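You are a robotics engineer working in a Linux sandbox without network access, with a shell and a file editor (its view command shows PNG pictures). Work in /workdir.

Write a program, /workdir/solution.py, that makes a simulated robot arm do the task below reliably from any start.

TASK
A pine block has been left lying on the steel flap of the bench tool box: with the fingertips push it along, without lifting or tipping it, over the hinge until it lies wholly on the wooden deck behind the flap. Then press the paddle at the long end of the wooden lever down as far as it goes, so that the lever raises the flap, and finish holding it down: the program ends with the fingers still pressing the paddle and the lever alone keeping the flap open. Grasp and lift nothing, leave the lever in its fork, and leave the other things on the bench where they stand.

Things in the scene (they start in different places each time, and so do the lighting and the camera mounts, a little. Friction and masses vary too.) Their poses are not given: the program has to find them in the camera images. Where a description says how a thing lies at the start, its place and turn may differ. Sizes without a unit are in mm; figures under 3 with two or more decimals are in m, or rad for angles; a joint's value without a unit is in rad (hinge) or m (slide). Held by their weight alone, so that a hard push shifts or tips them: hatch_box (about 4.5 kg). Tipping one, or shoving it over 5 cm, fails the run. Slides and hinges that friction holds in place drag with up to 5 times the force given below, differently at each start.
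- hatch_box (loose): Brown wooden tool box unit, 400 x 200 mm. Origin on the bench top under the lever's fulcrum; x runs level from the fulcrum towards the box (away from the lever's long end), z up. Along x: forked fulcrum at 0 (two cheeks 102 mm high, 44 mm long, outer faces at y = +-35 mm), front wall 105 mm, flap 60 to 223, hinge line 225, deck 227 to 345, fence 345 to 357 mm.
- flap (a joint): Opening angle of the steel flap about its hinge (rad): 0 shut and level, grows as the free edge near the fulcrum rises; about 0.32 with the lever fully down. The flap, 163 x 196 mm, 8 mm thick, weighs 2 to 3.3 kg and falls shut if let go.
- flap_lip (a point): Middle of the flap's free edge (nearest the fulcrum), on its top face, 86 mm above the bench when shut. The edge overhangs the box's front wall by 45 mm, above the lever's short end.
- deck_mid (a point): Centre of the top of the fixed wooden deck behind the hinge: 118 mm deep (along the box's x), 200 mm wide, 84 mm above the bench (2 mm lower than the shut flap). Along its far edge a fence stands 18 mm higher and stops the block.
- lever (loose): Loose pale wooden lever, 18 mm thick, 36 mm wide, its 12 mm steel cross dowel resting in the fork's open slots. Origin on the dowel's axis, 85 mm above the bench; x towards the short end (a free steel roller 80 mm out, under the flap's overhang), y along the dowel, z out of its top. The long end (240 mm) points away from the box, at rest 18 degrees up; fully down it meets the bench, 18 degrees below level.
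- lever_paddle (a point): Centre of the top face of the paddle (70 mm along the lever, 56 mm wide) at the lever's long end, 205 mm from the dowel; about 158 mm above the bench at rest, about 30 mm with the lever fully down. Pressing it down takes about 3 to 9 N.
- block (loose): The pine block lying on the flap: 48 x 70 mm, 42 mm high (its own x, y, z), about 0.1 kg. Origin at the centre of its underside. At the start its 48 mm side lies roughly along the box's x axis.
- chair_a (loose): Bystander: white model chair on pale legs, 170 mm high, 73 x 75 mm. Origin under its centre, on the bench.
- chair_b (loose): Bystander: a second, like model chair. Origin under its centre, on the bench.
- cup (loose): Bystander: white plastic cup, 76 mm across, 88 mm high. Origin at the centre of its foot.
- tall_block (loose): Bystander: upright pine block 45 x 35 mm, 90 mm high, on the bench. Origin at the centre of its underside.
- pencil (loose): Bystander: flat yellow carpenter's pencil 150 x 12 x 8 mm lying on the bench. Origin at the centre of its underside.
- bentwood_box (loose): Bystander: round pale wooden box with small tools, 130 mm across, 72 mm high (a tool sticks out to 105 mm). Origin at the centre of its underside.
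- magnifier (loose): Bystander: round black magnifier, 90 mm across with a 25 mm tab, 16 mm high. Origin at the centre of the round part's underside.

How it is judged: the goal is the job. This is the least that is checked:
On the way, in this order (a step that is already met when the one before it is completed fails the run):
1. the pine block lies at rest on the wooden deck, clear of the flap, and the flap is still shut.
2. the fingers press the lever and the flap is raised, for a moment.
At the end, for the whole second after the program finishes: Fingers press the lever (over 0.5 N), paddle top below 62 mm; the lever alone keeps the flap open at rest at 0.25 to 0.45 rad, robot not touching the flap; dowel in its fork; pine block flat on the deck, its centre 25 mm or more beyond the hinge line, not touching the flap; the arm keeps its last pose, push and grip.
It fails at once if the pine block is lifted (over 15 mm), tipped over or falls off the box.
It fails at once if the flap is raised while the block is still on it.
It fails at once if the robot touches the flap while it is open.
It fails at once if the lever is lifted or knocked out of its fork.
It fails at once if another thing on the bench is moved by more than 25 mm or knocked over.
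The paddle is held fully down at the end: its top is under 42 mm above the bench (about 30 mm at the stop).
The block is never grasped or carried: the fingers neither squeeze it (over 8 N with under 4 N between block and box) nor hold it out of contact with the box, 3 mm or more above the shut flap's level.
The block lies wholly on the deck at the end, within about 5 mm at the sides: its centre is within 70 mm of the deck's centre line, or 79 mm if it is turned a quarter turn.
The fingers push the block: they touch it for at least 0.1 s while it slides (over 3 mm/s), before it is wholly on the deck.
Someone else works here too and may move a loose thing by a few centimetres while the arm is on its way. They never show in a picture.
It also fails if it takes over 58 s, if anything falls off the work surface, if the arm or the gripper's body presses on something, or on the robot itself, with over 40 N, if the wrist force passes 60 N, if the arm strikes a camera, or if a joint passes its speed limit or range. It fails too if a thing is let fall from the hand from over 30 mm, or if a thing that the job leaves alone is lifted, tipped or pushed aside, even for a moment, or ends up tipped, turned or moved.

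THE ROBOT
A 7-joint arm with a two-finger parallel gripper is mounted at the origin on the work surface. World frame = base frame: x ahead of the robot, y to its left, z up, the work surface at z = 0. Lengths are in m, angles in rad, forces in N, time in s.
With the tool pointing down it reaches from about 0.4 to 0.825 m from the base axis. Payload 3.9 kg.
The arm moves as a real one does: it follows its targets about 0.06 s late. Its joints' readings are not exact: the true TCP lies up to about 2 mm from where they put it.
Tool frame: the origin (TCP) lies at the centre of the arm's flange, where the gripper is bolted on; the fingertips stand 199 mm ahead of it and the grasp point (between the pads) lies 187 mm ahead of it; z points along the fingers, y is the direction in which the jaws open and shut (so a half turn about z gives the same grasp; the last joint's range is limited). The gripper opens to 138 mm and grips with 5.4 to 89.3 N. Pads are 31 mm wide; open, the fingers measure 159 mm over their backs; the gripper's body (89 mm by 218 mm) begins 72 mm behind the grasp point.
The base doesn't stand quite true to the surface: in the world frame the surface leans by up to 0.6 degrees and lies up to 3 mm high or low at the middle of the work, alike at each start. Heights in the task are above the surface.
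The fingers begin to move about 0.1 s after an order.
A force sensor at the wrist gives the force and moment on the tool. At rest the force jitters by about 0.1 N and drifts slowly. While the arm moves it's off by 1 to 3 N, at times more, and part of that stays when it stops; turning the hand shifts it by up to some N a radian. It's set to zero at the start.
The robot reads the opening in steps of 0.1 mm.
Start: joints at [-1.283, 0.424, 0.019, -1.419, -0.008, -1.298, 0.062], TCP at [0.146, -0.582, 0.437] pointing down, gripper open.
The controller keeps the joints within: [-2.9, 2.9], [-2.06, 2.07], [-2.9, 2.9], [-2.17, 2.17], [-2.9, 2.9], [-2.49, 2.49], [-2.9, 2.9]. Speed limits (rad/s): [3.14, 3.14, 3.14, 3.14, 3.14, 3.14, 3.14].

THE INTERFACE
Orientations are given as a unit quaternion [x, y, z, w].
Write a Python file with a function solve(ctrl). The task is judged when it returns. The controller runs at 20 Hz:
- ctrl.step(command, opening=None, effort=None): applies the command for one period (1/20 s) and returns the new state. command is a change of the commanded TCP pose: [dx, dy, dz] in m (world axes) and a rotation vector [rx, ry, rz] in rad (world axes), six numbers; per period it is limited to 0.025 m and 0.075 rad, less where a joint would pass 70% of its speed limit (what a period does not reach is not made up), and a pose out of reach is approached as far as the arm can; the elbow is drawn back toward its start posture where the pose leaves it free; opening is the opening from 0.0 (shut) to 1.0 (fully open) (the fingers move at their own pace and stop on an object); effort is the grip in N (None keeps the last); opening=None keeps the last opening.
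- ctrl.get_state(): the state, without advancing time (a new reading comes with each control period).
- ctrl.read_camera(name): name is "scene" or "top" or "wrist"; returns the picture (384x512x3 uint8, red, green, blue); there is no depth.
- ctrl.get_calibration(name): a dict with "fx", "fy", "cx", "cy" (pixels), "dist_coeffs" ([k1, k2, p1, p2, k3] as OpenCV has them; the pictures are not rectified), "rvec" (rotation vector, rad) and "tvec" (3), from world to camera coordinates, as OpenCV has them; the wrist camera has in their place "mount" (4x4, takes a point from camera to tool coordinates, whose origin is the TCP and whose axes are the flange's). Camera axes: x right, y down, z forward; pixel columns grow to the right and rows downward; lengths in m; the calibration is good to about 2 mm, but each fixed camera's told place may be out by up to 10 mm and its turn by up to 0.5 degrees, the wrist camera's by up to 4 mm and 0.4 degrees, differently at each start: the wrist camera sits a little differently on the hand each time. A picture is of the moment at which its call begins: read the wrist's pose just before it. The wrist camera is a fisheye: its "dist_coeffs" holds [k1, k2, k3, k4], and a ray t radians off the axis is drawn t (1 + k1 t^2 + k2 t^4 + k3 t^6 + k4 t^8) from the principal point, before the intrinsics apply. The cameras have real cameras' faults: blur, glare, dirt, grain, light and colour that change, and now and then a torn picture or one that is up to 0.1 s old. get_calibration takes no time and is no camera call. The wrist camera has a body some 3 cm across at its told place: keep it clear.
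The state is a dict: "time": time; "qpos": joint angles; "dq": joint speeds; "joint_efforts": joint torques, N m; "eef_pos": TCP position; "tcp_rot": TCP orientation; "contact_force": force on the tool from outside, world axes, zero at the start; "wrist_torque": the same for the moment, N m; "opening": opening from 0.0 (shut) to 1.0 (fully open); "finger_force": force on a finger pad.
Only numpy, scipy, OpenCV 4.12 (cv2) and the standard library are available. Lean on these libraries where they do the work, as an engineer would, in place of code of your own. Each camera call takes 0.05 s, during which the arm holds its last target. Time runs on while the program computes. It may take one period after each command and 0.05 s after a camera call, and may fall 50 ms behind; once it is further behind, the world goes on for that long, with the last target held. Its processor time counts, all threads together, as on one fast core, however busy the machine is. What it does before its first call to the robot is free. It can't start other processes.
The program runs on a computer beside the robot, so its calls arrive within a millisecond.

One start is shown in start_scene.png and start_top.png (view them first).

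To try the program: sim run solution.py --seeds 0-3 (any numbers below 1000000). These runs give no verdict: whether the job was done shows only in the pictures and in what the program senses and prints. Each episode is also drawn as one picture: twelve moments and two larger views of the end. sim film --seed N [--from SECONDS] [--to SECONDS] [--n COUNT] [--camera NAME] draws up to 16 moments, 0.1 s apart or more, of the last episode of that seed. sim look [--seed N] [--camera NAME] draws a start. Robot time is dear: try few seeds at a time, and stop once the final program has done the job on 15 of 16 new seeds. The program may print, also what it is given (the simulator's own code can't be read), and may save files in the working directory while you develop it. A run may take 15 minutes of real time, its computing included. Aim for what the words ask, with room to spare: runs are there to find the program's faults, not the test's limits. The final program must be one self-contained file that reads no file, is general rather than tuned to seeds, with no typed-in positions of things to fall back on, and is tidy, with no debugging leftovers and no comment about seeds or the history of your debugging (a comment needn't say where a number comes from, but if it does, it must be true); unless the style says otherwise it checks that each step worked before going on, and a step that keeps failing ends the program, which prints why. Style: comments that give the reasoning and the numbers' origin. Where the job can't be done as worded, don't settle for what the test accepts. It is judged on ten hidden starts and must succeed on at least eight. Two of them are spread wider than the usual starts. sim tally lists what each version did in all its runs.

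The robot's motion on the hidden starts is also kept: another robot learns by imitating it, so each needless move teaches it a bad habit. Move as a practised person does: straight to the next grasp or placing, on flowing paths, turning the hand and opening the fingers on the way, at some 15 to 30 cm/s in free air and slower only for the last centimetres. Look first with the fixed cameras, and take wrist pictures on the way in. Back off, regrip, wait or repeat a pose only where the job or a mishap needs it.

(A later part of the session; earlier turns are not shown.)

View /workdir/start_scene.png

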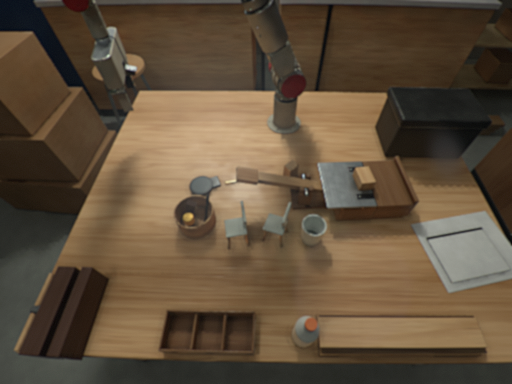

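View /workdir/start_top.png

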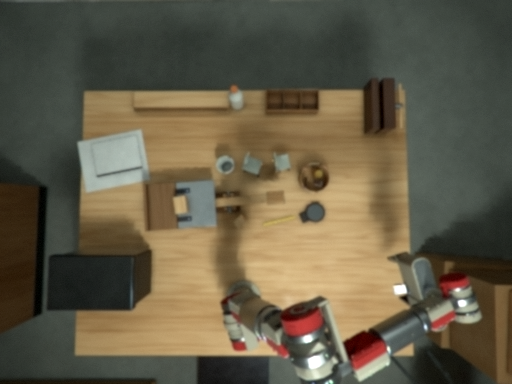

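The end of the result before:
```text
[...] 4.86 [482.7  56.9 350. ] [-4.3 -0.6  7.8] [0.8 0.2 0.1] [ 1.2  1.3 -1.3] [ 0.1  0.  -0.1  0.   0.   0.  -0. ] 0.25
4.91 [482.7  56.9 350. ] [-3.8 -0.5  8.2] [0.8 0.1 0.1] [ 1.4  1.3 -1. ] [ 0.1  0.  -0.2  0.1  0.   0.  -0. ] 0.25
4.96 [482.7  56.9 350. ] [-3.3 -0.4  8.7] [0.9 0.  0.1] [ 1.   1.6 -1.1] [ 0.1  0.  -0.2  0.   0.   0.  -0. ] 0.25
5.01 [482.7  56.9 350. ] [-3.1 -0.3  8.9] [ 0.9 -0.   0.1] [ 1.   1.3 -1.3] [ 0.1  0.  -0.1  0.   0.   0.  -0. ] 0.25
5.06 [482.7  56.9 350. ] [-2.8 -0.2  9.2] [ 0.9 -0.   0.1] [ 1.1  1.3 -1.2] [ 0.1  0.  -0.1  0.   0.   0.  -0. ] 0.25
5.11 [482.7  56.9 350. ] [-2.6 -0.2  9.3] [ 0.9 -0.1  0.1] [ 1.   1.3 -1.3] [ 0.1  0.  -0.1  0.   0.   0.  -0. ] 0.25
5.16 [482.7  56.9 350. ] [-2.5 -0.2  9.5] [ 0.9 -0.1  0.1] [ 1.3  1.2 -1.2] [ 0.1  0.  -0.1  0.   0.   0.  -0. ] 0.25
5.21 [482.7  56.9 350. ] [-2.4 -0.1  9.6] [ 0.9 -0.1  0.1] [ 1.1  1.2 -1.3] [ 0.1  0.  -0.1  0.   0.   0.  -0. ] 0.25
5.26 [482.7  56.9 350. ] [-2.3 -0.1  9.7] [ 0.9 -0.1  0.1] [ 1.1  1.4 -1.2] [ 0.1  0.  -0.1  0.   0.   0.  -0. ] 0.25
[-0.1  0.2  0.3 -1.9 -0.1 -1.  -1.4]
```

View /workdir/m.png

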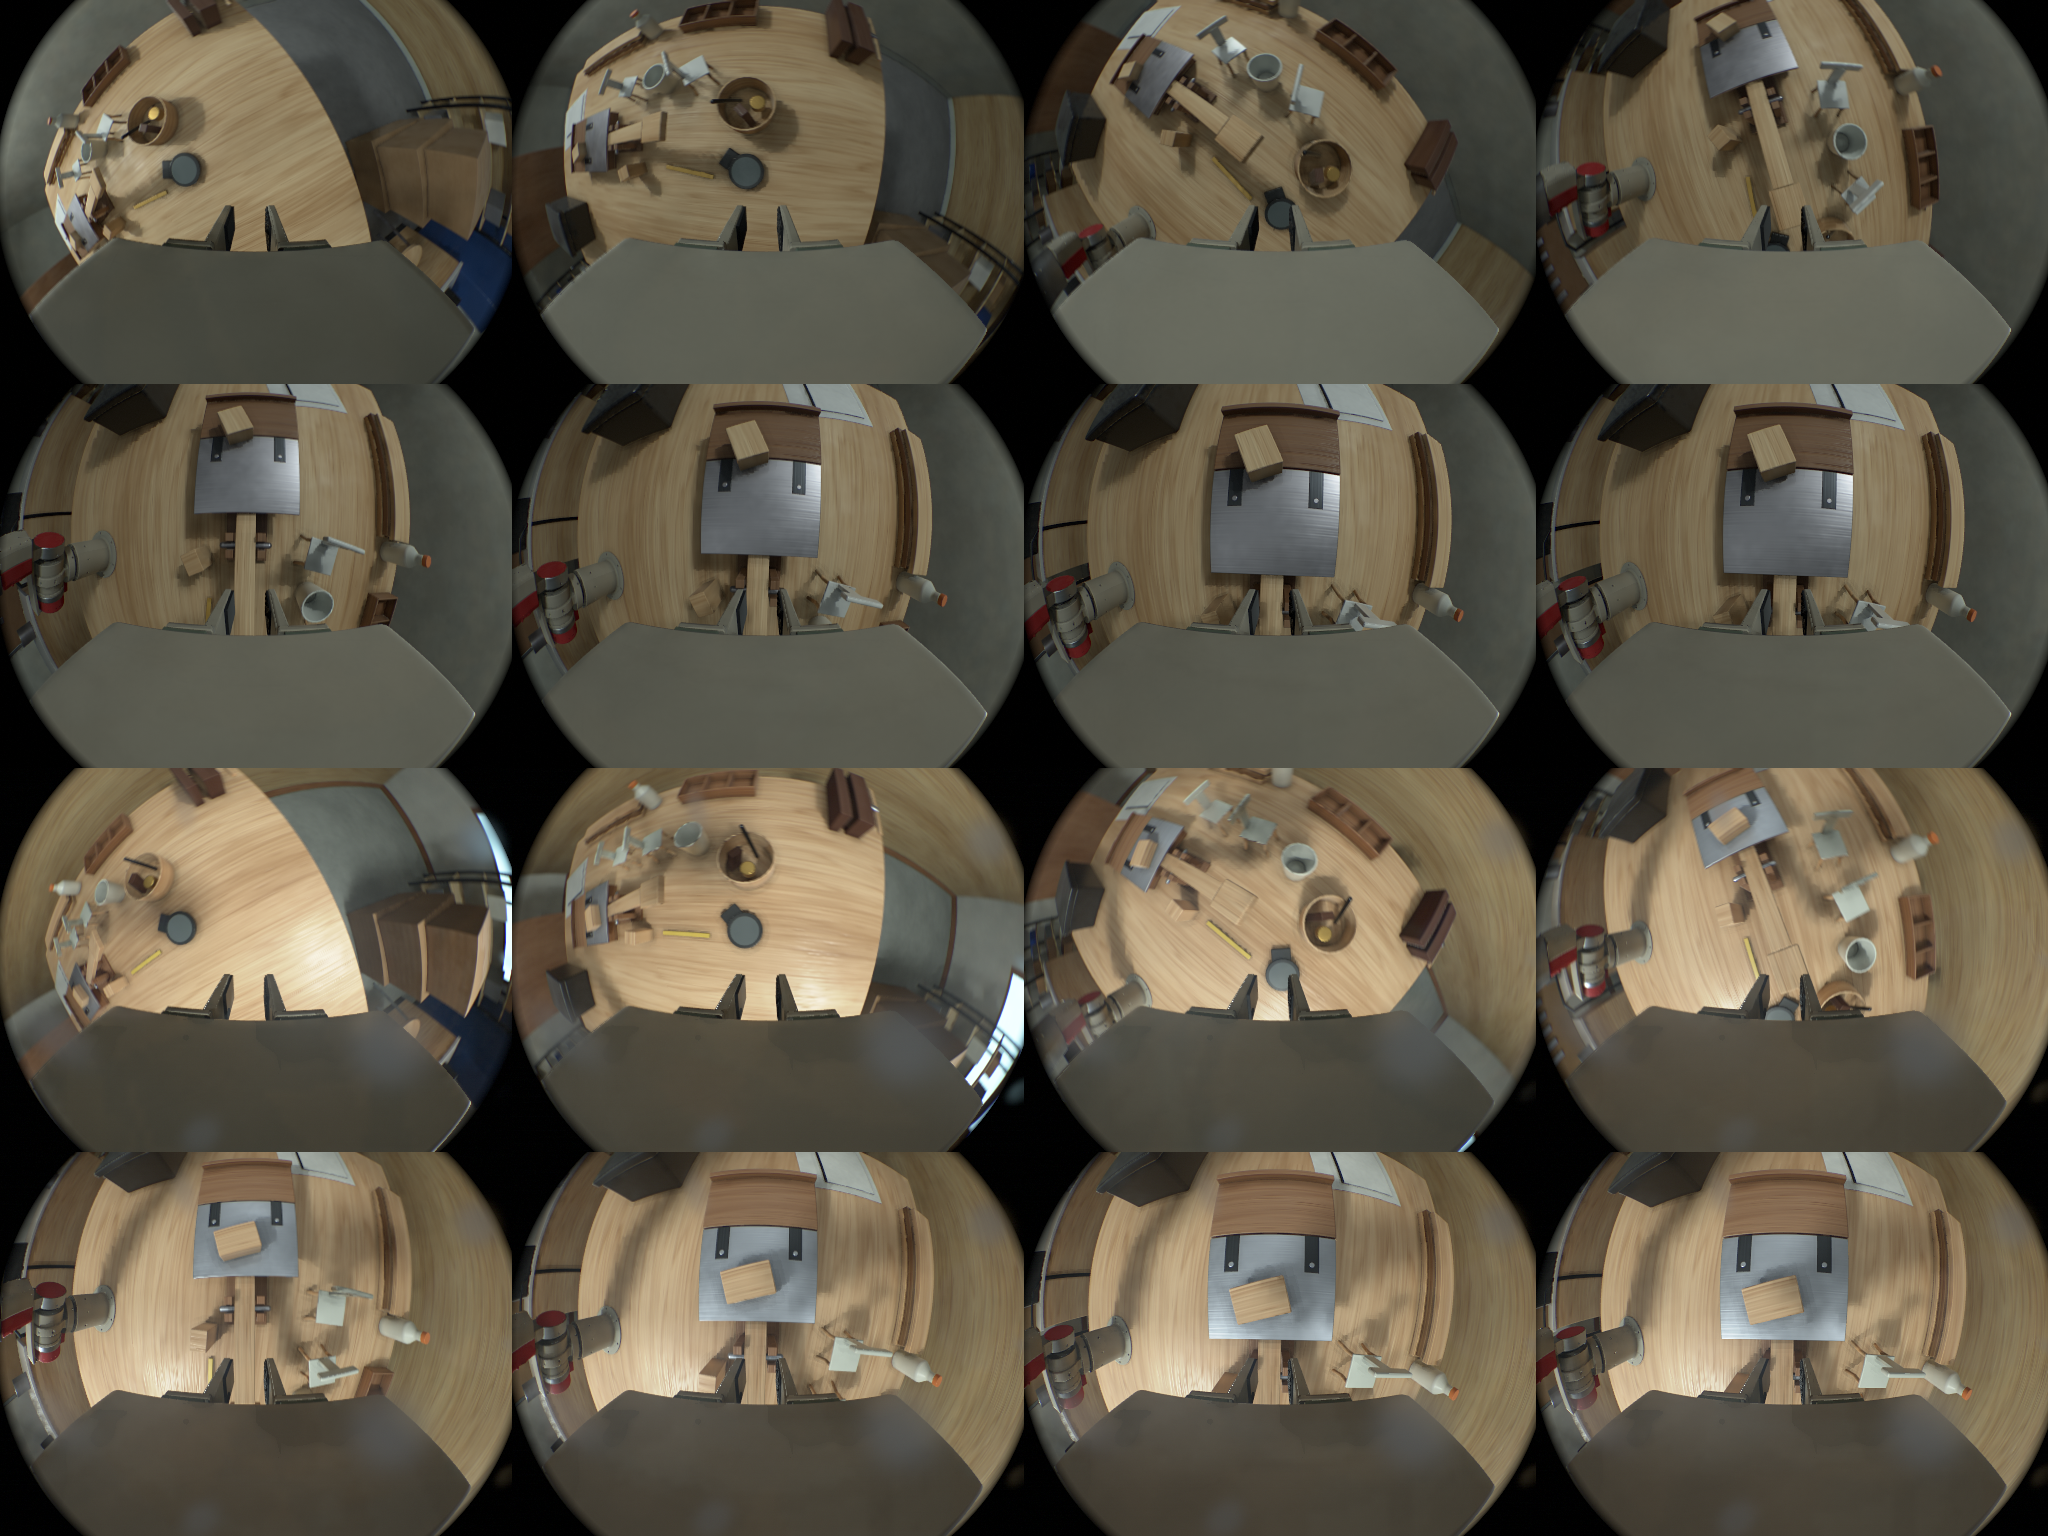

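```bash
cd /workdir; cat > dev/p1.py <<'E'
"""Push the pine block off the tool box's flap, then hold the lever down so the flap stays open.

The fixed cameras find the box and the block to a centimetre or two.  The wrist camera follows
both all the way in, which sharpens that to millimetres and notices if someone has moved them.
Lengths are in m.  A pose is an array (x, y, z, yaw); the box's is in the world, the block's is in
the box's frame, and the hand's is that of the point between the fingertips, pointing down.
"""
from collections import deque

import cv2
import numpy as np
from scipy.interpolate import BSpline
from scipy.spatial.transform import Rotation

cv2.setNumThreads(1)  # all threads' time is charged, and the images are too small to gain by more

# ---- Sizes from the task description, in the box's frame --------------------------------------
FLAP_FRONT, FLAP_BACK, FLAP_HALF, FLAP_Z, FLAP_THICK = 0.060, 0.223, 0.098, 0.086, 0.008
HINGE_X, FLAP_OPEN = 0.225, 0.32
DECK_FRONT, DECK_BACK, DECK_HALF, DECK_Z = 0.227, 0.345, 0.100, 0.084
FENCE_BACK, FENCE_Z = 0.357, 0.102
FORK_HALF_LENGTH, FORK_Z = 0.022, 0.102
DOWEL_Z, LEVER_SWING = 0.085, np.radians(18)
BLOCK_HALF, BLOCK_HEIGHT = np.array([0.024, 0.035]), 0.042
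TOP_Z = (FLAP_Z + DECK_Z) / 2
BOX_MID = np.array([(FLAP_FRONT + FENCE_BACK) / 2, 0.0, 0.0])
DECK_MID_X = (DECK_FRONT + DECK_BACK) / 2

# ---- The robot, from its description ----------------------------------------------------------
PERIOD, ARM_LAG = 0.05, 0.06
MAX_STEP, MAX_TURN = 0.024, 0.072  # just inside the controller's 0.025 m and 0.075 rad a period
TIP_REACH, FULL_OPENING, PAD_HALF = 0.199, 0.138, 0.0155
FINGER_THICK = (0.159 - FULL_OPENING) / 2


class Failure(Exception):
    """A step could not be done; the message says why."""


# ---- Geometry ---------------------------------------------------------------------------------
def wrap(angle, period=2 * np.pi):
    return (angle + period / 2) % period - period / 2


def heading(yaw):
    return np.array([np.cos(yaw), np.sin(yaw)])


def matrix(pose):
    c, s = heading(pose[3])
    return np.array([[c, -s, 0, pose[0]], [s, c, 0, pose[1]], [0, 0, 1, pose[2]], [0, 0, 0, 1]])


def apply(transform, points):
    return np.asarray(points) @ transform[:3, :3].T + transform[:3, 3]


def compose(frame, pose):
    """`pose`, given in `frame`, in the coordinates that `frame` itself is given in."""
    return np.append(apply(matrix(frame), pose[:3]), frame[3] + pose[3])


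def relative(frame, pose):
    """`pose` as seen from `frame`: the inverse of compose."""
    return np.append(apply(np.linalg.inv(matrix(frame)), pose[:3]), pose[3] - frame[3])


def cuboid(xs, ys, zs):
    return np.array([(x, y, z) for x in xs for y in ys for z in zs])


def block_corners(block):
    return apply(matrix(block), cuboid(*np.outer(BLOCK_HALF, (-1, 1)), (0, BLOCK_HEIGHT)))


# ---- Pictures ---------------------------------------------------------------------------------
class View:
    """One picture with its camera's pose, reduced to colour channels that ignore the lighting.

    Log ratios of colours cancel exposure and shadow.  `grey` is high on steel and low on any wood.
    `pale` is high on pine and on the bench and low on the brown deck; its weights are such that a
    white sheen on wood barely shifts it.  Pixels that show the robot's own hand are NaN.
    """

    def __init__(self, image, calib, state):
        self.K = np.array([[calib["fx"], 0, calib["cx"]], [0, calib["fy"], calib["cy"]], [0, 0, 1]])
        self.dist = np.asarray(calib["dist_coeffs"], float)
        self.on_wrist = "mount" in calib
        transform = np.eye(4)
        if self.on_wrist:
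            transform[:3, :3] = Rotation.from_quat(state["tcp_rot"]).as_matrix()
            transform[:3, 3] = state["eef_pos"]
            self.from_world = np.linalg.inv(transform @ calib["mount"])
        else:
            transform[:3, :3] = Rotation.from_rotvec(np.ravel(calib["rvec"])).as_matrix()
            transform[:3, 3] = np.ravel(calib["tvec"])
            self.from_world = transform
        self.centre = np.linalg.inv(self.from_world)[:3, 3]

        smooth = cv2.GaussianBlur(image.astype(np.float32), (5, 5), 0.8)
        floor = 2 + 0.08 * image[::8, ::8].mean()  # keeps the grain of dark pixels out of the log
        self.colour = cv2.transform(cv2.log(smooth + np.float32(floor)),
                                    np.float32([[-1, 0.6, 0.4],      # grey
                                                [-0.6, 1.06, -0.4],  # pale
                                                [0, 1, 0]]))         # brightness
        if self.on_wrist:
            self.colour[self._hand_mask(transform, state["opening"] * FULL_OPENING)] = np.nan

    def _hand_mask(self, tool, gap):
        # In wrist pictures the gripper's body fills the rows from about 240 down, and the lens
        # goes dark about 250 pixels from the centre.
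        mask = np.ones(self.colour.shape[:2], np.uint8)
        cv2.circle(mask, (round(self.K[0, 2]), round(self.K[1, 2])), 240, 0, -1)
        mask[232:] = 1
        slack = 0.004  # the error of the camera's told place
        for side in (-1, 1):
            finger = cuboid((-PAD_HALF - slack, PAD_HALF + slack),
                            side * (gap / 2 + np.array([-slack, FINGER_THICK + slack])),
                            (TIP_REACH - 0.08, TIP_REACH))
            outline = cv2.convexHull(np.rint(self.project(apply(tool, finger))).astype(np.int32))
            cv2.fillConvexPoly(mask, outline, 1)
        return mask > 0

    def project(self, points):
        local = apply(self.from_world, points).reshape(-1, 1, 3)
        if self.on_wrist:
            rays = local[..., :2] / np.maximum(local[..., 2:], 1e-3)
            pixels = cv2.fisheye.distortPoints(rays, self.K, self.dist)
        else:
            pixels = cv2.projectPoints(local, np.zeros(3), np.zeros(3), self.K, self.dist)[0]
        return pixels.reshape(*np.shape(points)[:-1], 2).astype(np.float32)

    def _remap(self, columns, rows):
        return cv2.remap(self.colour, columns, rows, cv2.INTER_LINEAR, borderValue=(np.nan,) * 3)

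    def sample(self, points):
        """The channels at a grid (rows x columns x 3) of world points."""
        return self._remap(self.project(points), None)

    def plan(self, frame, low, high, cell):
        """The plane of the box's top seen from straight above, from corner `low` to `high` of
        `frame`.  Columns run along the frame's x, rows along its y."""
        to_camera = self.from_world @ matrix(frame)
        homography = np.column_stack([to_camera[:3, :2] * cell, apply(to_camera, [*low, TOP_Z])])
        size = tuple(np.rint(np.subtract(high, low) / cell).astype(int) + 1)
        lens = cv2.fisheye if self.on_wrist else cv2
        return self._remap(*lens.initUndistortRectifyMap(
            self.K, self.dist, np.linalg.inv(homography), np.eye(3), size, cv2.CV_32FC1))

    def eye(self, frame):
        """Where the camera is in `frame`."""
        return apply(np.linalg.inv(matrix(frame)), self.centre)


GREY, PALE, BRIGHT = range(3)
# Typical steps, measured in the pictures: from wood to steel in grey, from deck to pine in pale.
CONTRAST = np.array([0.35, 0.10])


def usual_colour(patch):
    """Median of each channel over the visible pixels, or NaN if there are none."""
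    pixels = patch.reshape(-1, 3)
    pixels = pixels[np.isfinite(pixels[:, 0])]
    return np.median(pixels, axis=0) if len(pixels) else np.full(3, np.nan)


# ---- Finding the box --------------------------------------------------------------------------
def box_outline(eye):
    """Points every 8 mm along the box's colour edges as seen from `eye`, in the box's frame.

    Returns the points, the level direction in which the colour rises at each, and its channel.
    """
    def flap_edge_z(side_face_shows):
        return FLAP_Z - FLAP_THICK * side_face_shows

    front_z = flap_edge_z(eye[0] < FLAP_FRONT)
    edges = [((FLAP_BACK, -FLAP_HALF, FLAP_Z), (FLAP_BACK, FLAP_HALF, FLAP_Z), (-1, 0, 0), GREY),
             ((FENCE_BACK, -DECK_HALF, FENCE_Z), (FENCE_BACK, DECK_HALF, FENCE_Z), (1, 0, 0), PALE),
             ((FLAP_FRONT, -FLAP_HALF, front_z), (FLAP_FRONT, FLAP_HALF, front_z), (1, 0, 0), GREY)]
    for side in (-1, 1):
        outside = side * eye[1] > DECK_HALF
        y, z = side * FLAP_HALF, flap_edge_z(outside)
        edges.append(((FLAP_FRONT, y, z), (FLAP_BACK, y, z), (0, -side, 0), GREY))
        if not outside:  # from outside, the deck's edge has only the brown wall behind it
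            y = side * DECK_HALF
            edges.append(((DECK_FRONT, y, DECK_Z), (DECK_BACK, y, DECK_Z), (0, side, 0), PALE))
    rows = []
    for start, end, rise, channel in edges:
        count = round(np.linalg.norm(np.subtract(end, start)) / 0.008)
        points = np.linspace(start, end, count + 1)[1:-1]
        rows.append(np.hstack([points, np.tile([*rise, channel], (len(points), 1))]))
    rows = np.vstack(rows)
    return rows[:, :3], rows[:, 3:6], rows[:, 6].astype(int)


def box_evidence(plan):
    """Per channel (grey, pale): its slopes along x and y and its level above the bench's, each
    squashed to +-1 so that one glaring edge cannot outvote the others."""
    plan = cv2.GaussianBlur(plan, (5, 5), 0.9)
    level = (plan - usual_colour(plan[::4, ::4]))[..., :2] / CONTRAST.astype(np.float32)
    layers = []
    for channel in (GREY, PALE):
        values = np.ascontiguousarray(level[..., channel])
        slope = np.dstack([cv2.Sobel(values, -1, 1, 0), cv2.Sobel(values, -1, 0, 1)]) / 8
        slope /= np.sqrt((slope ** 2).sum(axis=2, keepdims=True) + 0.12 ** 2)
        layers += [slope[..., 0], slope[..., 1], np.tanh(2 * values)]
    return np.nan_to_num(np.dstack(layers))


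def search_box(views, frame, low, high, yaws, cell):
    """The best box pose with its middle between `low` and `high` of `frame`, and its score (<= 1).

    Correlates the plan views with the box's outline, its grey flap and its brown deck.
    """
    half = int(0.19 / cell) + 1  # the box's top is 0.18 from its middle to a corner
    low, high = np.subtract(low, half * cell), np.add(high, half * cell)
    evidence = np.mean([box_evidence(view.plan(frame, low, high, cell)) for view in views], axis=0)
    points, rise, channel = box_outline(BOX_MID)
    flap = np.mgrid[0.08:0.21:0.02, -0.08:0.09:0.02, 0:1].reshape(3, -1).T
    deck = np.mgrid[0.245:0.33:0.02, -0.08:0.09:0.02, 0:1].reshape(3, -1).T
    best = (-np.inf, None)
    for yaw in yaws:
        turn = matrix([0, 0, 0, yaw])

        def cells(box_points):
            return tuple(np.rint(apply(turn, box_points - BOX_MID)[:, 1::-1].T / cell).astype(int) + half)

        template = np.zeros((2 * half + 1, 2 * half + 1, 6), np.float32)
        for axis, part in enumerate(apply(turn, rise).T[:2]):
            np.add.at(template, (*cells(points), 3 * channel + axis), 0.6 * part / len(points))
        template[(*cells(flap), 3 * GREY + 2)] = 0.15 / len(flap)
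        template[(*cells(deck), 3 * PALE + 2)] = -0.25 / len(deck)
        scores = sum(cv2.matchTemplate(evidence[..., i:i + 3], template[..., i:i + 3], cv2.TM_CCORR)
                     for i in (0, 3))
        _, score, _, where = cv2.minMaxLoc(scores)
        if score > best[0]:
            origin = low + (np.array(where) + half) * cell - apply(turn, BOX_MID)[:2]
            best = (score, compose(frame, np.array([*origin, 0, yaw])))
    return best[1], best[0]


def find_edges(view, frame, points, rise, channel, reach):
    """How far along `rise` from each point its channel climbs most steeply, and a weight (0..1)
    that is zero where the edge is hidden or absent."""
    offsets = np.linspace(-reach, reach, 25)
    colours = view.sample(apply(matrix(frame), points[:, None] + offsets[:, None] * rise[:, None]))
    profile = colours[np.arange(len(points)), :, channel] / CONTRAST[channel, None]
    climb = np.nan_to_num(profile[:, 4:] - profile[:, :-4])
    peak = climb.max(axis=1, keepdims=True)
    crest = np.maximum(climb - 0.7 * peak, 0) + 1e-9  # the peak's centroid falls between samples
    shift = (crest * offsets[2:-2]).sum(axis=1) / crest.sum(axis=1)
    steepness = peak[:, 0] / (offsets[4] - offsets[0])  # in typical steps per metre
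    return shift, np.clip(steepness / 40 - 0.25, 0, 1) * np.isfinite(profile).all(axis=1)


def fit_box(view, box):
    """Refine a box pose on its edges.  Returns the pose and the share of the outline that fits."""
    for reach in (0.020, 0.012):
        eye = view.eye(box)
        points, rise, channel = box_outline(eye)
        shift, weight = find_edges(view, box, points, rise, channel, reach)
        # How each edge would seem to shift for a change of x, y, z and yaw.  Raising the box moves
        # its edges away from the spot below the camera.
        spread = ((points - eye) * rise).sum(axis=1) / (eye[2] - points[:, 2])
        swing = points[:, 0] * rise[:, 1] - points[:, 1] * rise[:, 0]
        jacobian = np.column_stack([rise[:, :2], spread, swing])
        # Weak priors keep unseen directions in place, and the box near the bench's told height.
        prior = np.diag([0.02, 0.02, 0.5 if view.on_wrist else 5.0, 1e-4])
        error = np.zeros(len(points))
        for scale in (0.008, 0.004, 0.002, 0.002, 0.002):  # reweighted least squares, Cauchy loss
            weighted = jacobian.T * (weight / (1 + (error / scale) ** 2) ** 2)
            change = np.linalg.solve(weighted @ jacobian + prior,
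                                     weighted @ shift - prior @ [0, 0, box[2], 0])
            error = shift - jacobian @ change
        box = compose(box, change)
    return box, np.mean((weight > 0.2) & (np.abs(error) < 0.004))


# ---- Finding the block ------------------------------------------------------------------------
BLOCK_LOW, BLOCK_HIGH, BLOCK_CELL = np.array([0.0, -0.16]), np.array([0.42, 0.16]), 0.002


def pine_map(view, box):
    """A plan of the box's top: +1 where it has pine's colour, -1 where the flap's or the deck's,
    0 where it is hidden or off the box.  The bench has nearly pine's colour and serves as a sample.
    """
    plan = view.plan(box, BLOCK_LOW, BLOCK_HIGH, BLOCK_CELL)
    x, y = np.meshgrid(*(BLOCK_LOW[i] + BLOCK_CELL * np.arange(plan.shape[1 - i]) for i in (0, 1)))
    eye = view.eye(box)
    fence_end = eye[0] + (FENCE_BACK - eye[0]) * (eye[2] - TOP_Z) / (eye[2] - FENCE_Z)
    inside = np.abs(y) < FLAP_HALF - 0.003
    far_side = y * eye[1] <= 0  # on the near side the box's wall may hide the bench
    bench = usual_colour(plan[far_side & (np.abs(y) > DECK_HALF + 0.02) & (x < DECK_FRONT + 0.06)][::5])
    pine = np.zeros(x.shape, np.float32)
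    for area, channel in ((inside & (x > FLAP_FRONT + 0.003) & (x < FLAP_BACK - 0.002), GREY),
                          (inside & (x > DECK_FRONT + 0.002) & (x < fence_end - 0.003), PALE)):
        ground = usual_colour(plan[area][::5])[channel]
        sign = -1 if channel == GREY else 1
        step = sign * np.fmax(sign * (bench[channel] - ground), 0.4 * CONTRAST[channel])
        pine[area] = np.clip(3 * ((plan[area][:, channel] - ground) / step - 0.5), -1, 1)
    return np.nan_to_num(pine)


def block_silhouette(eye, block, half):
    """The block's outline on the plan as a filled template, centred on the block's origin."""
    corners = block_corners(block)
    cast = eye[:2] + (corners[:, :2] - eye[:2]) * ((eye[2] - TOP_Z) / (eye[2] - corners[:, 2:]))
    outline = cv2.convexHull(np.rint(16 * ((cast - block[:2]) / BLOCK_CELL + half)).astype(np.int32))
    template = np.zeros((2 * half + 1, 2 * half + 1), np.uint8)
    return cv2.fillConvexPoly(template, outline, 1, shift=4).astype(np.float32)


def find_block(view, box):
    """The block's pose on the box, and the share of its outline that is filled with pine."""
    pine, eye = pine_map(view, box), view.eye(box)
    # Start from the most pine-coloured patch of the block's size, taken to lie at half its height.
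    side = round(2 * BLOCK_HALF[0] / BLOCK_CELL)
    spot = BLOCK_LOW + BLOCK_CELL * np.array(cv2.minMaxLoc(cv2.blur(np.maximum(pine, -0.3), (side, side)))[3])
    spot += (eye[:2] - spot) * BLOCK_HEIGHT / 2 / (eye[2] - TOP_Z)
    block = np.array([*spot, TOP_Z, 0.0])
    half = 50  # cells: holds the outline even in a view that slants by 50 degrees
    for turns, reach in ((np.arange(-90, 90, 15), 12), (np.arange(-12, 13, 4), 4), (np.arange(-3, 4, 2), 2)):
        size = 2 * (half + reach) + 1
        window = cv2.getRectSubPix(pine, (size, size), tuple((block[:2] - BLOCK_LOW) / BLOCK_CELL))
        best = (-np.inf, None, None)
        for turn in np.radians(turns):
            template = block_silhouette(eye, block + [0, 0, 0, turn], half)
            _, score, _, where = cv2.minMaxLoc(cv2.matchTemplate(window, template, cv2.TM_CCORR))
            if score > best[0]:
                best = (score, np.array([*((np.array(where) - reach) * BLOCK_CELL), 0, turn]), template.sum())
        block = block + best[1]
    return block, best[0] / best[2]
E
cat > dev/draw.py <<'E'
def draw(view,im,box,block,sc=2,txt=''):
    im=im.astype('f4'); im=(im*min(3,110/im[100:230,150:350].mean())).clip(0,255).astype('u1')
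    o=cv2.resize(im[...,::-1],None,fx=sc,fy=sc,interpolation=cv2.INTER_CUBIC)
    P=lambda p:np.rint((view.project(apply(matrix(box),p))+.5)*sc-.5).astype(int)
    for u in P(box_outline(view.eye(box))[0]): cv2.circle(o,tuple(map(int,u)),1,(0,255,0),-1)
    a=LEVER_SWING
    pad=np.array([(-r*np.cos(a)+.01*np.sin(a),y,DOWEL_Z+r*np.sin(a)+.01*np.cos(a)) for r,y in ((.17,-.028),(.24,-.028),(.24,.028),(.17,.028))])
    cv2.polylines(o,[P(pad)],True,(255,0,0))
    if block is not None:
        c=P(block_corners(block))
        cv2.polylines(o,[c[[1,3,7,5]]],True,(0,0,255))
        for u in c[::2]: cv2.circle(o,tuple(map(int,u)),1,(255,0,255),-1)
    return o,P(np.array([[.16,0,.085]]))[0]
def crop(o,c,w,h,txt=''):
    r=cv2.getRectSubPix(o,(w,h),(float(c[0]),float(c[1]))); cv2.putText(r,txt,(3,14),0,.5,(0,255,255),1); return r
def mosaic(ims,n):
    ims=ims+[ims[0]*0]*(-len(ims)%n)
    return np.vstack([np.hstack(ims[i:i+n]) for i in range(0,len(ims),n)])
E
cat > dev/t2.py <<'E'
import pickle,glob,time
exec(open('dev/p1.py').read()); exec(open('dev/draw.py').read())
np.set_printoptions(precision=1,suppress=True,linewidth=200)
U=np.array([1e3,1e3,1e3,57.3]); out=[]
for f in sorted(glob.glob('data/s0*')):
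    d=pickle.load(open(f,'rb'))
    t=time.time()
    vs=[View(d[n][0],d['c'+n],None) for n in ('top','scene')]
    box,sc=search_box(vs,np.zeros(4),(.25,-.6),(.9,.6),np.radians(np.arange(-180,180,6)),.012); t=time.time()-t
    b2,s2=search_box(vs,np.zeros(4),(.25,-.6),(.9,.6),box[3]+np.radians(np.arange(30,331,6)),.012)
    s='%s %.2f(%.2f) %.2fs '%(f[-7:-4],sc,s2,t)
    for v,n in zip(vs,('top','scene')):
        b,q=fit_box(v,box); b,q=fit_box(v,b); k,kq=find_block(v,b); s+=' | %s %.2f %s %.2f'%(b*U,q,(k*U)[[0,1,3]],kq)
        out.append(crop(*draw(v,d[n][0],b,k,2.5),280,220,f[-7:-4]))
    print(s)
cv2.imwrite('m.png',mosaic(out,7))
out=[]
for f in sorted(glob.glob('data/e_*')):
    d=pickle.load(open(f,'rb')); B=d['B']; box=np.array([*B[:3,3],np.arctan2(B[1,0],B[0,0])])
    for st,im in d['pics'][7:]:
        t=[time.time()]
        v=View(im,d['cal']['wrist'],st);t+=[time.time()]
        b,sc=search_box([v],box,BOX_MID[:2]-.07,BOX_MID[:2]+.07,np.radians(np.arange(-16,17,4)),.008);t+=[time.time()]
        b,q=fit_box(v,b);t+=[time.time()]; k,kq=find_block(v,b);t+=[time.time()]
        print('%.2f'%st['time'],v.eye(b)*1e3,'%.2f'%sc,b*U,'%.2f'%q,k*U,'%.2f'%kq,np.diff(t)*1e3)
        out.append(crop(*draw(v,im,b,k,1.5),330,330))
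cv2.imwrite('m2.png',mosaic(out,6))
E
python3 dev/t2.py
```

View /workdir/m.png

View /workdir/m2.png

```text
000 0.73(0.64) 0.52s  | [518.4  54.7  -0.   77. ] 0.59 [124.5  25.   20. ] 0.17 | [487.1  62.7   0.1  75.7] 0.58 [118.4  20.3  10. ] 0.47
001 0.82(0.68) 0.55s  | [507.5 -30.3  -0.   99.5] 0.71 [242.9 -40.9 -16. ] 0.80 | [516.5 -40.8  -0.4  99.4] 0.76 [240.5 -34.9 -18. ] 0.44
002 0.81(0.57) 0.48s  | [558.2 -74.3   0.   77.9] 0.71 [123.1 -42.4 -57. ] 0.67 | [548.9 -68.9  -0.3  78.3] 0.79 [123.5 -39.4 -52. ] 0.67
003 0.75(0.65) 0.49s  | [468.7   9.3  -0.1  89.9] 0.55 [249.6  20.7 -72. ] 0.80 | [478.3  17.9  -0.4  91. ] 0.62 [239.5  29.6 -74. ] 0.72
004 0.82(0.67) 0.53s  | [ 511.9 -100.1    0.2   77.1] 0.84 [240.9  10.1 -70. ] 0.68 | [499.7 -99.2   0.3  76.5] 0.60 [241.3  15.4 -70. ] 0.42
005 0.80(0.62) 0.43s  | [618.6  -0.5   0.   84. ] 0.66 [167.1  -5.9 -27. ] 0.36 | [611.8   3.    0.3  83.2] 0.57 [162.2  -4.7 -25. ] 0.55
006 0.75(0.63) 0.47s  | [584.2 -51.7   0.1  84. ] 0.66 [157.8  -3.1 -29. ] 0.44 | [587.7 -47.3   0.6  84.9] 0.69 [159.6  -1.5 -31. ] 0.71
007 0.87(0.71) 0.47s  | [567.3  64.9   0.2  83.2] 0.74 [157.7  -6.8 -51. ] 0.48 | [557.   75.9   1.1  81.4] 0.95 [156.1  -9.1 -55. ] 0.92
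008 0.83(0.69) 0.54s  | [479.4  12.4   0.1  94.9] 0.62 [124.1  11.2  18. ] 0.73 | [487.1  13.3  -0.9  94.7] 0.83 [122.4  12.3  14. ] 0.95
009 0.69(0.60) 0.51s  | [483.6 -14.9   0.   95.5] 0.68 [185.4 -57.2  68. ] 0.70 | [467.8  -8.9   0.1  96.6] 0.66 [179.2 -51.5  67. ] 0.73
010 0.84(0.65) 0.56s  | [543.  -61.3  -0.2  78.8] 0.80 [150.2  25.6  67. ] 0.61 | [537.8 -52.   -0.   78.8] 0.57 [147.8  24.2  76. ] 0.42
011 0.77(0.59) 0.58s  | [532.3 -59.    0.1  76.6] 0.93 [114.6  12.2  80. ] 0.52 | [535.2 -65.4   0.8  76.3] 0.93 [115.8  11.3 -95. ] 0.77
012 0.81(0.65) 0.58s  | [550.6  31.5   0.1  79.4] 0.52 [204.   37.5  48. ] 0.60 | [557.3  22.5  -0.4  79.6] 0.89 [202.2  44.   50. ] 0.71
013 0.69(0.59) 0.48s  | [467.9  33.1  -0.1  82.8] 0.42 [196.2 -24.9  -5. ] 0.50 | [453.1  34.7   0.1  82.4] 0.80 [180. -25. -16.] 0.79
014 0.83(0.62) 0.47s  | [579.5 -76.1   0.2  98.1] 0.66 [180.9 -52.1 -26. ] 0.78 | [579.2 -76.9  -0.2  98. ] 0.89 [176.9 -44.9 -14. ] 0.89
015 0.84(0.64) 0.49s  | [558.3 -26.3   0.2  75.9] 0.66 [163.2  41.9   1. ] 0.54 | [561.3 -31.2  -0.   76.4] 0.89 [162.2  47.7   5. ] 0.70
016 0.80(0.54) 0.52s  | [ 555.4 -154.3    0.4   84.5] 0.82 [128.1 -36.3 -80. ] 0.57 | [ 568.2 -137.4   -0.9   84.8] 0.99 [123.5 -35.8 -78. ] 0.76
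017 0.80(0.62) 0.51s  | [419.3 -88.7  -0.   84.9] 0.68 [178.9  11.9  31. ] 0.66 | [434.1 -90.1  -0.1  85.4] 0.80 [174.2  15.2  27. ] 0.79
018 0.81(0.62) 0.49s  | [562.3  47.7  -0.   76.6] 0.97 [187.1 -39.1   5. ] 0.56 | [567.   47.7   1.1  77.2] 1.00 [183.9 -37.9  16. ] 0.81
019 0.80(0.58) 0.54s  | [525.8 -88.2   0.3  77.9] 0.66 [158.6 -25.6 -16. ] 0.35 | [510.8 -92.4   0.4  77.8] 0.92 [155.2 -25.2 -20. ] 0.83
2.20 [-353.2    2.1  434.7] 0.65 [477.9  25.7   1.   89.8] 0.78 [269.1  24.4  85.  -83. ] 0.25 [21.8 48.   5.6 42.1]
2.45 [-268.3  -29.5  435.9] 0.70 [475.3  27.2  -0.8  89.7] 0.88 [251.3  24.4  85.  -80. ] 0.39 [ 7.9 46.9  5.5 41.6]
2.70 [-194.5  -36.3  432.7] 0.73 [473.8  27.   -1.2  89.8] 0.82 [247.4  23.6  85.  -76. ] 0.46 [ 8.3 46.8  5.3 41.1]
2.95 [-107.3  -29.6  422.1] 0.69 [476.1  22.9   3.4  90.3] 0.76 [242.8  25.9  85.  -74. ] 0.55 [ 8.  46.3  5.3 41.4]
3.20 [-41.2 -21.  409.6] 0.71 [476.8  21.3   5.1  90.1] 0.78 [241.4  24.7  85.  -72. ] 0.59 [ 8.  46.6  5.4 41.5]
3.45 [ 21.8 -13.6 395.7] 0.80 [476.2  20.    4.6  89.8] 0.80 [242.3  24.8  85.  -72. ] 0.67 [ 8.  46.8  5.5 41.6]
3.70 [ 64.5 -10.5 377.8] 0.80 [475.2  19.2   4.8  89.6] 0.78 [243.  25.  85. -70.] 0.71 [ 8.2 47.5  5.4 41.8]
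3.95 [ 95.9  -9.7 359.1] 0.80 [474.7  19.1   4.8  89.6] 0.83 [242.7  24.8  85.  -70. ] 0.76 [ 8.1 47.7  5.5 42. ]
4.20 [116.2  -8.2 343.7] 0.80 [474.5  19.4   5.3  89.6] 0.82 [241.3  24.6  85.  -70. ] 0.78 [16.2 46.5  5.3 41.5]
4.45 [123.4  -8.3 336.3] 0.76 [474.5  19.6   5.4  89.7] 0.82 [241.3  24.3  85.  -70. ] 0.78 [ 7.9 46.3  5.2 40.4]
4.70 [122.9  -6.5 333.9] 0.76 [474.5  19.6   5.5  89.7] 0.82 [239.9  24.8  85.  -70. ] 0.77 [ 7.6 45.5  5.1 39.9]
4.95 [123.1  -7.6 335. ] 0.76 [474.5  19.7   5.5  89.6] 0.83 [241.5  24.5  85.  -70. ] 0.78 [ 7.7 45.2  5.2 40.3]
2.21 [-359.6   16.8  437.6] 0.71 [482.4  24.5  -2.4  95. ] 0.90 [125.5   9.4  85.   14. ] 0.93 [ 7.9 45.1  5.1 37.5]
2.46 [-281.9  -16.2  436.1] 0.75 [481.9  24.2  -1.4  95.5] 0.96 [122.5  11.2  85.   14. ] 0.90 [ 6.3 37.1  4.3 33.7]
2.71 [-203.8  -30.9  432.1] 0.76 [481.3  23.5  -0.6  95.7] 0.93 [121.6  12.   85.   14. ] 0.90 [ 6.9 45.3  6.5 31.8]
2.96 [-119.4  -31.   424.1] 0.74 [480.9  21.5   1.4  95.7] 0.88 [120.8  12.8  85.   14. ] 0.86 [ 6.6 43.6  5.2 31.1]
3.21 [-51.1 -21.2 411.2] 0.75 [480.8  19.9   3.7  95.3] 0.87 [120.3  10.4  85.   14. ] 0.88 [ 6.8 34.4  4.1 31.7]
3.46 [ 12.6 -16.6 395.1] 0.84 [479.9  18.7   4.3  94.9] 0.99 [119.8  10.5  85.   14. ] 0.86 [ 6.3 34.3  3.9 30. ]
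3.71 [ 49.7 -14.2 380.4] 0.84 [478.   24.3   2.3  94.5] 1.00 [120.1  10.4  85.   14. ] 0.86 [ 6.2 34.6  6.1 31.3]
3.96 [ 92.2 -13.5 359.7] 0.84 [478.3  17.8   4.8  94.6] 1.00 [119.3  10.7  85.   14. ] 0.88 [12.7 36.7  4.2 34.6]
4.21 [107.1 -12.3 348.9] 0.85 [478.4  20.3   0.5  94.3] 1.00 [120.5  10.7  85.   14. ] 0.89 [ 8.  45.   5.4 43.9]
4.46 [118.5 -12.9 337.1] 0.84 [478.   17.4   4.9  94.7] 1.00 [119.7  10.1  85.   14. ] 0.90 [ 8.  55.2  8.2 47.4]
4.71 [117.8 -11.4 334.8] 0.84 [477.9  17.3   4.7  94.7] 1.00 [119.6  10.2  85.   14. ] 0.88 [ 8.1 52.2  7.4 42.6]
4.96 [117.8 -11.7 335.1] 0.84 [478.   17.4   4.9  94.7] 0.99 [119.6  10.2  85.   14. ] 0.89 [ 8.1 49.2  5.2 46.9]
5.21 [117.9 -12.8 336.1] 0.84 [477.9  17.4   4.9  94.7] 1.00 [119.7  10.1  85.   14. ] 0.89 [ 7.8 51.8  7.1 45.6]
```

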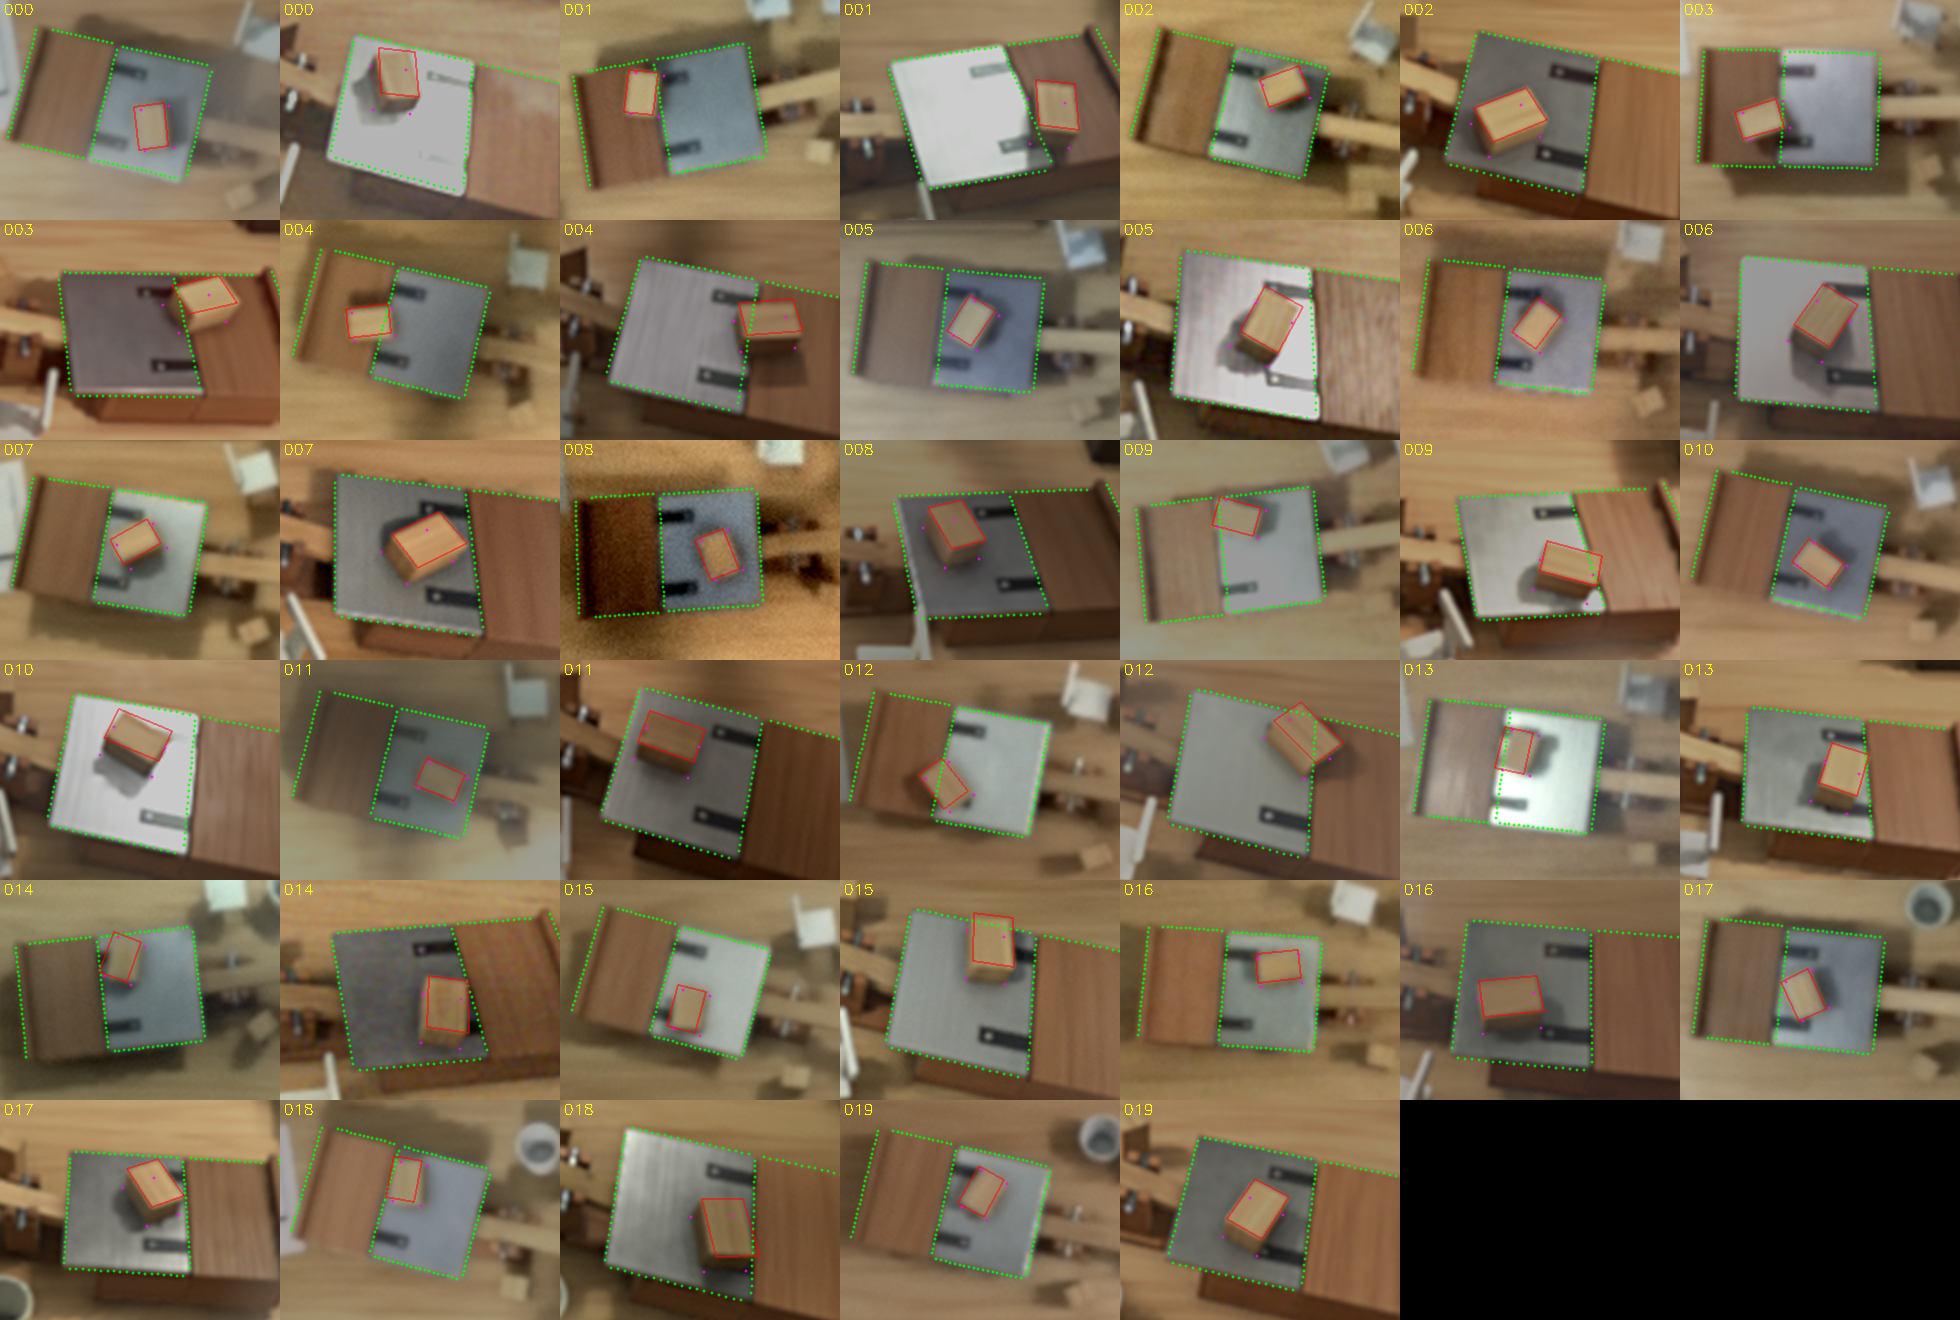

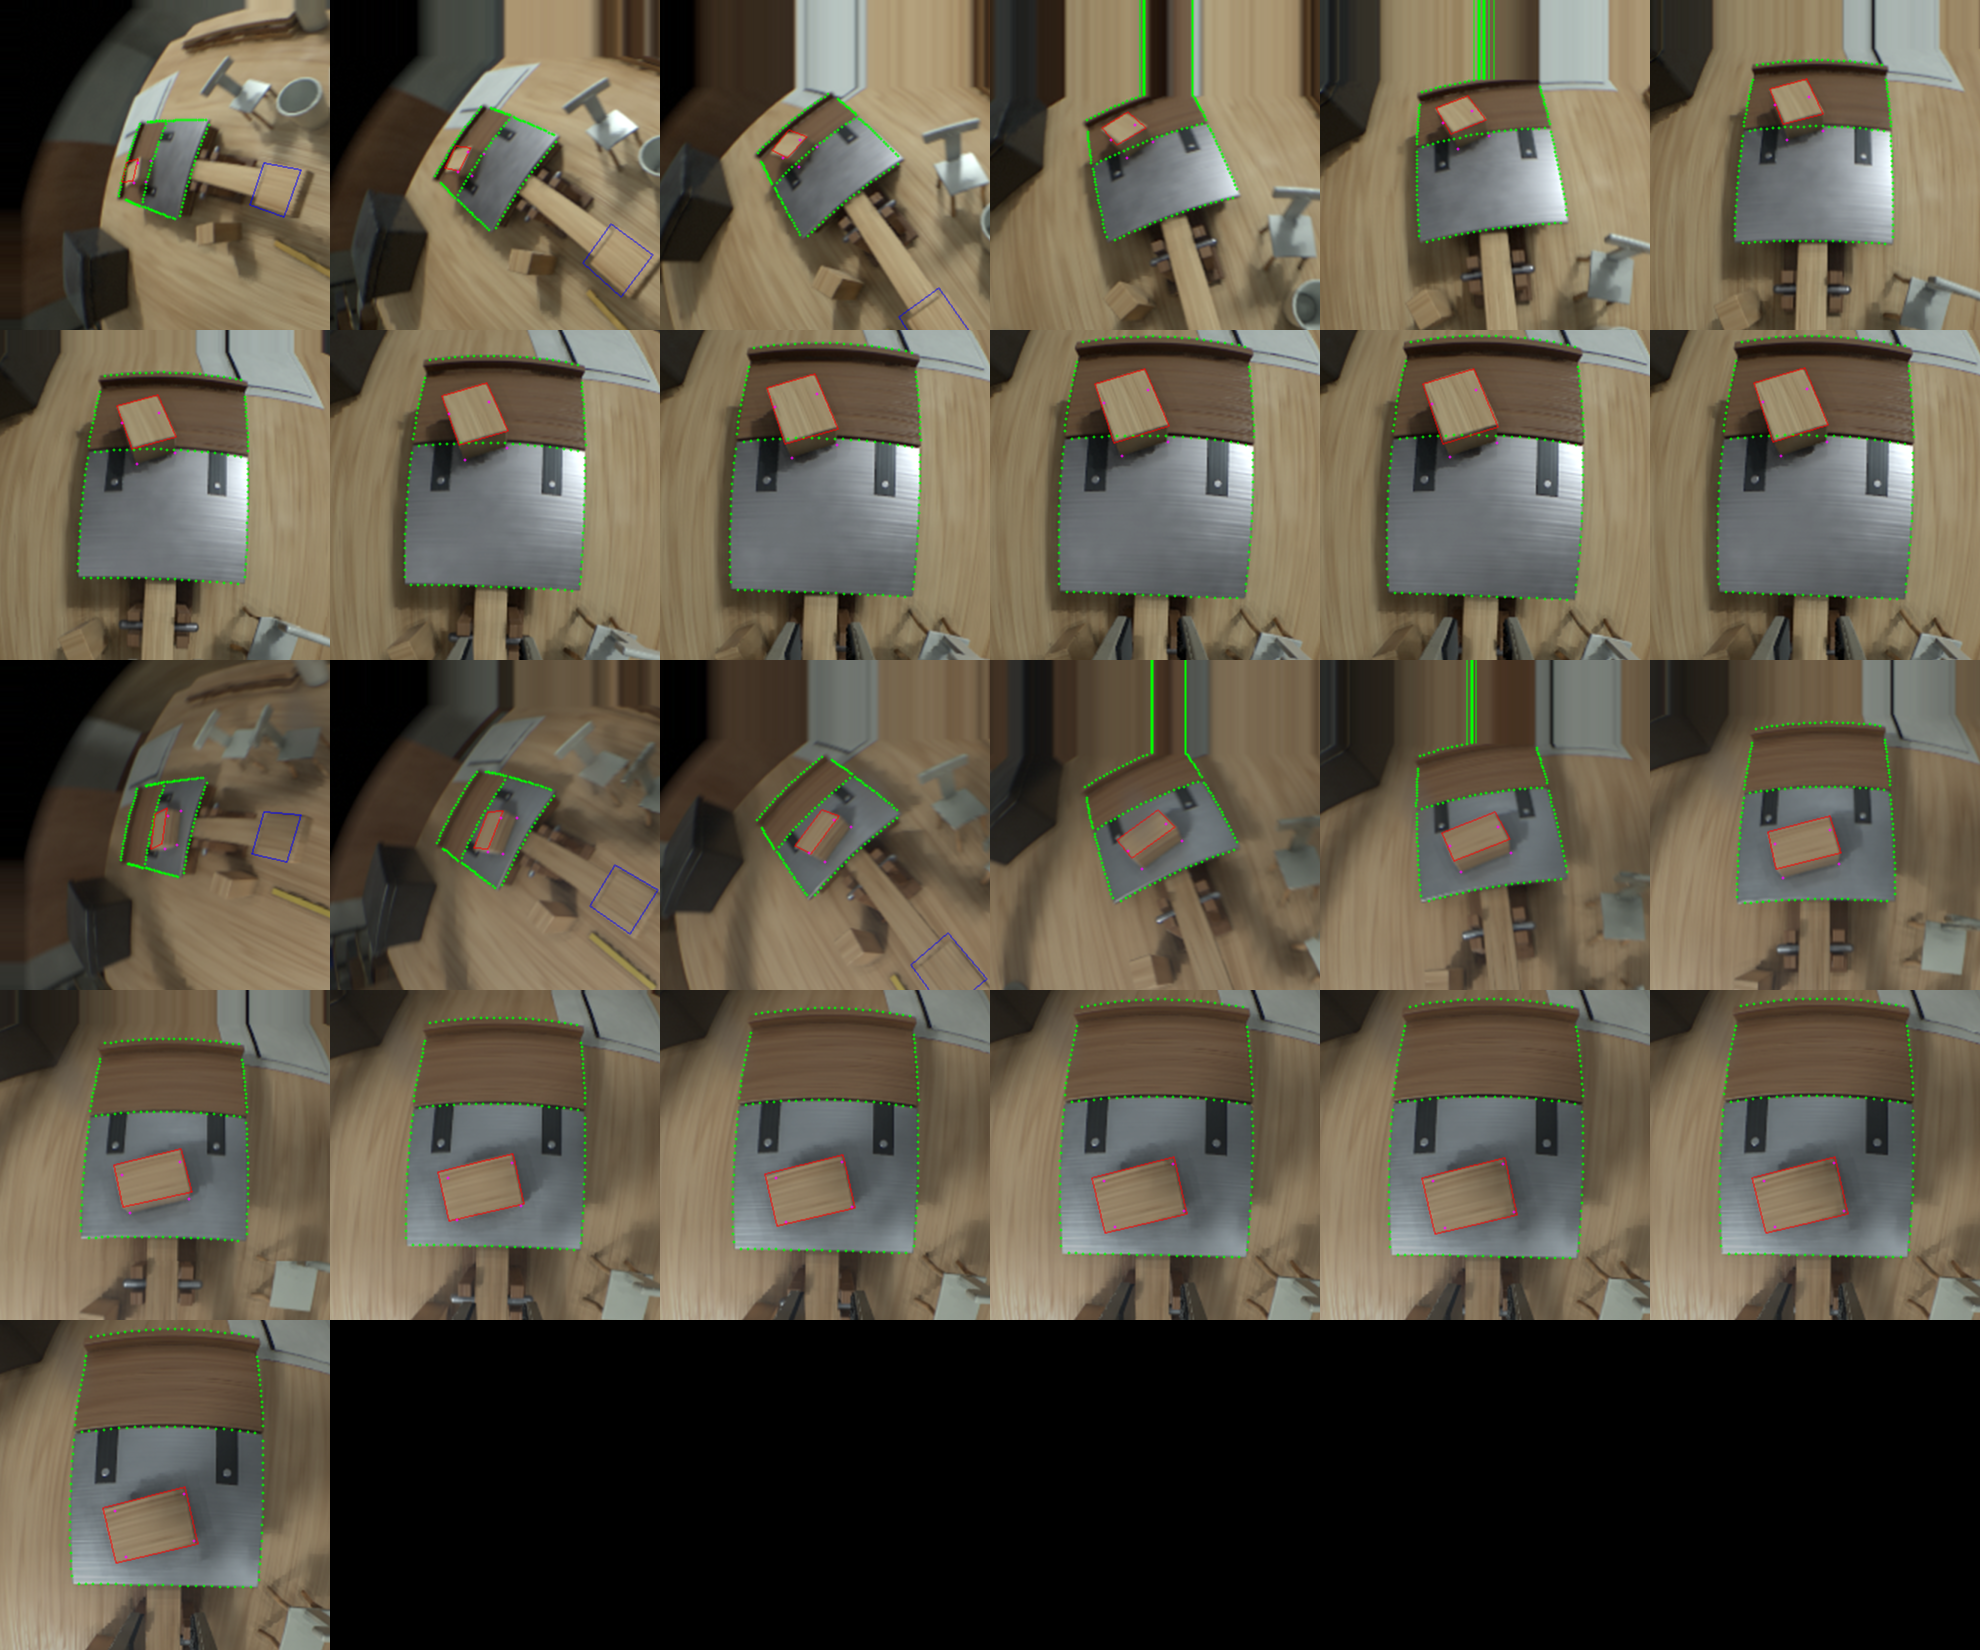

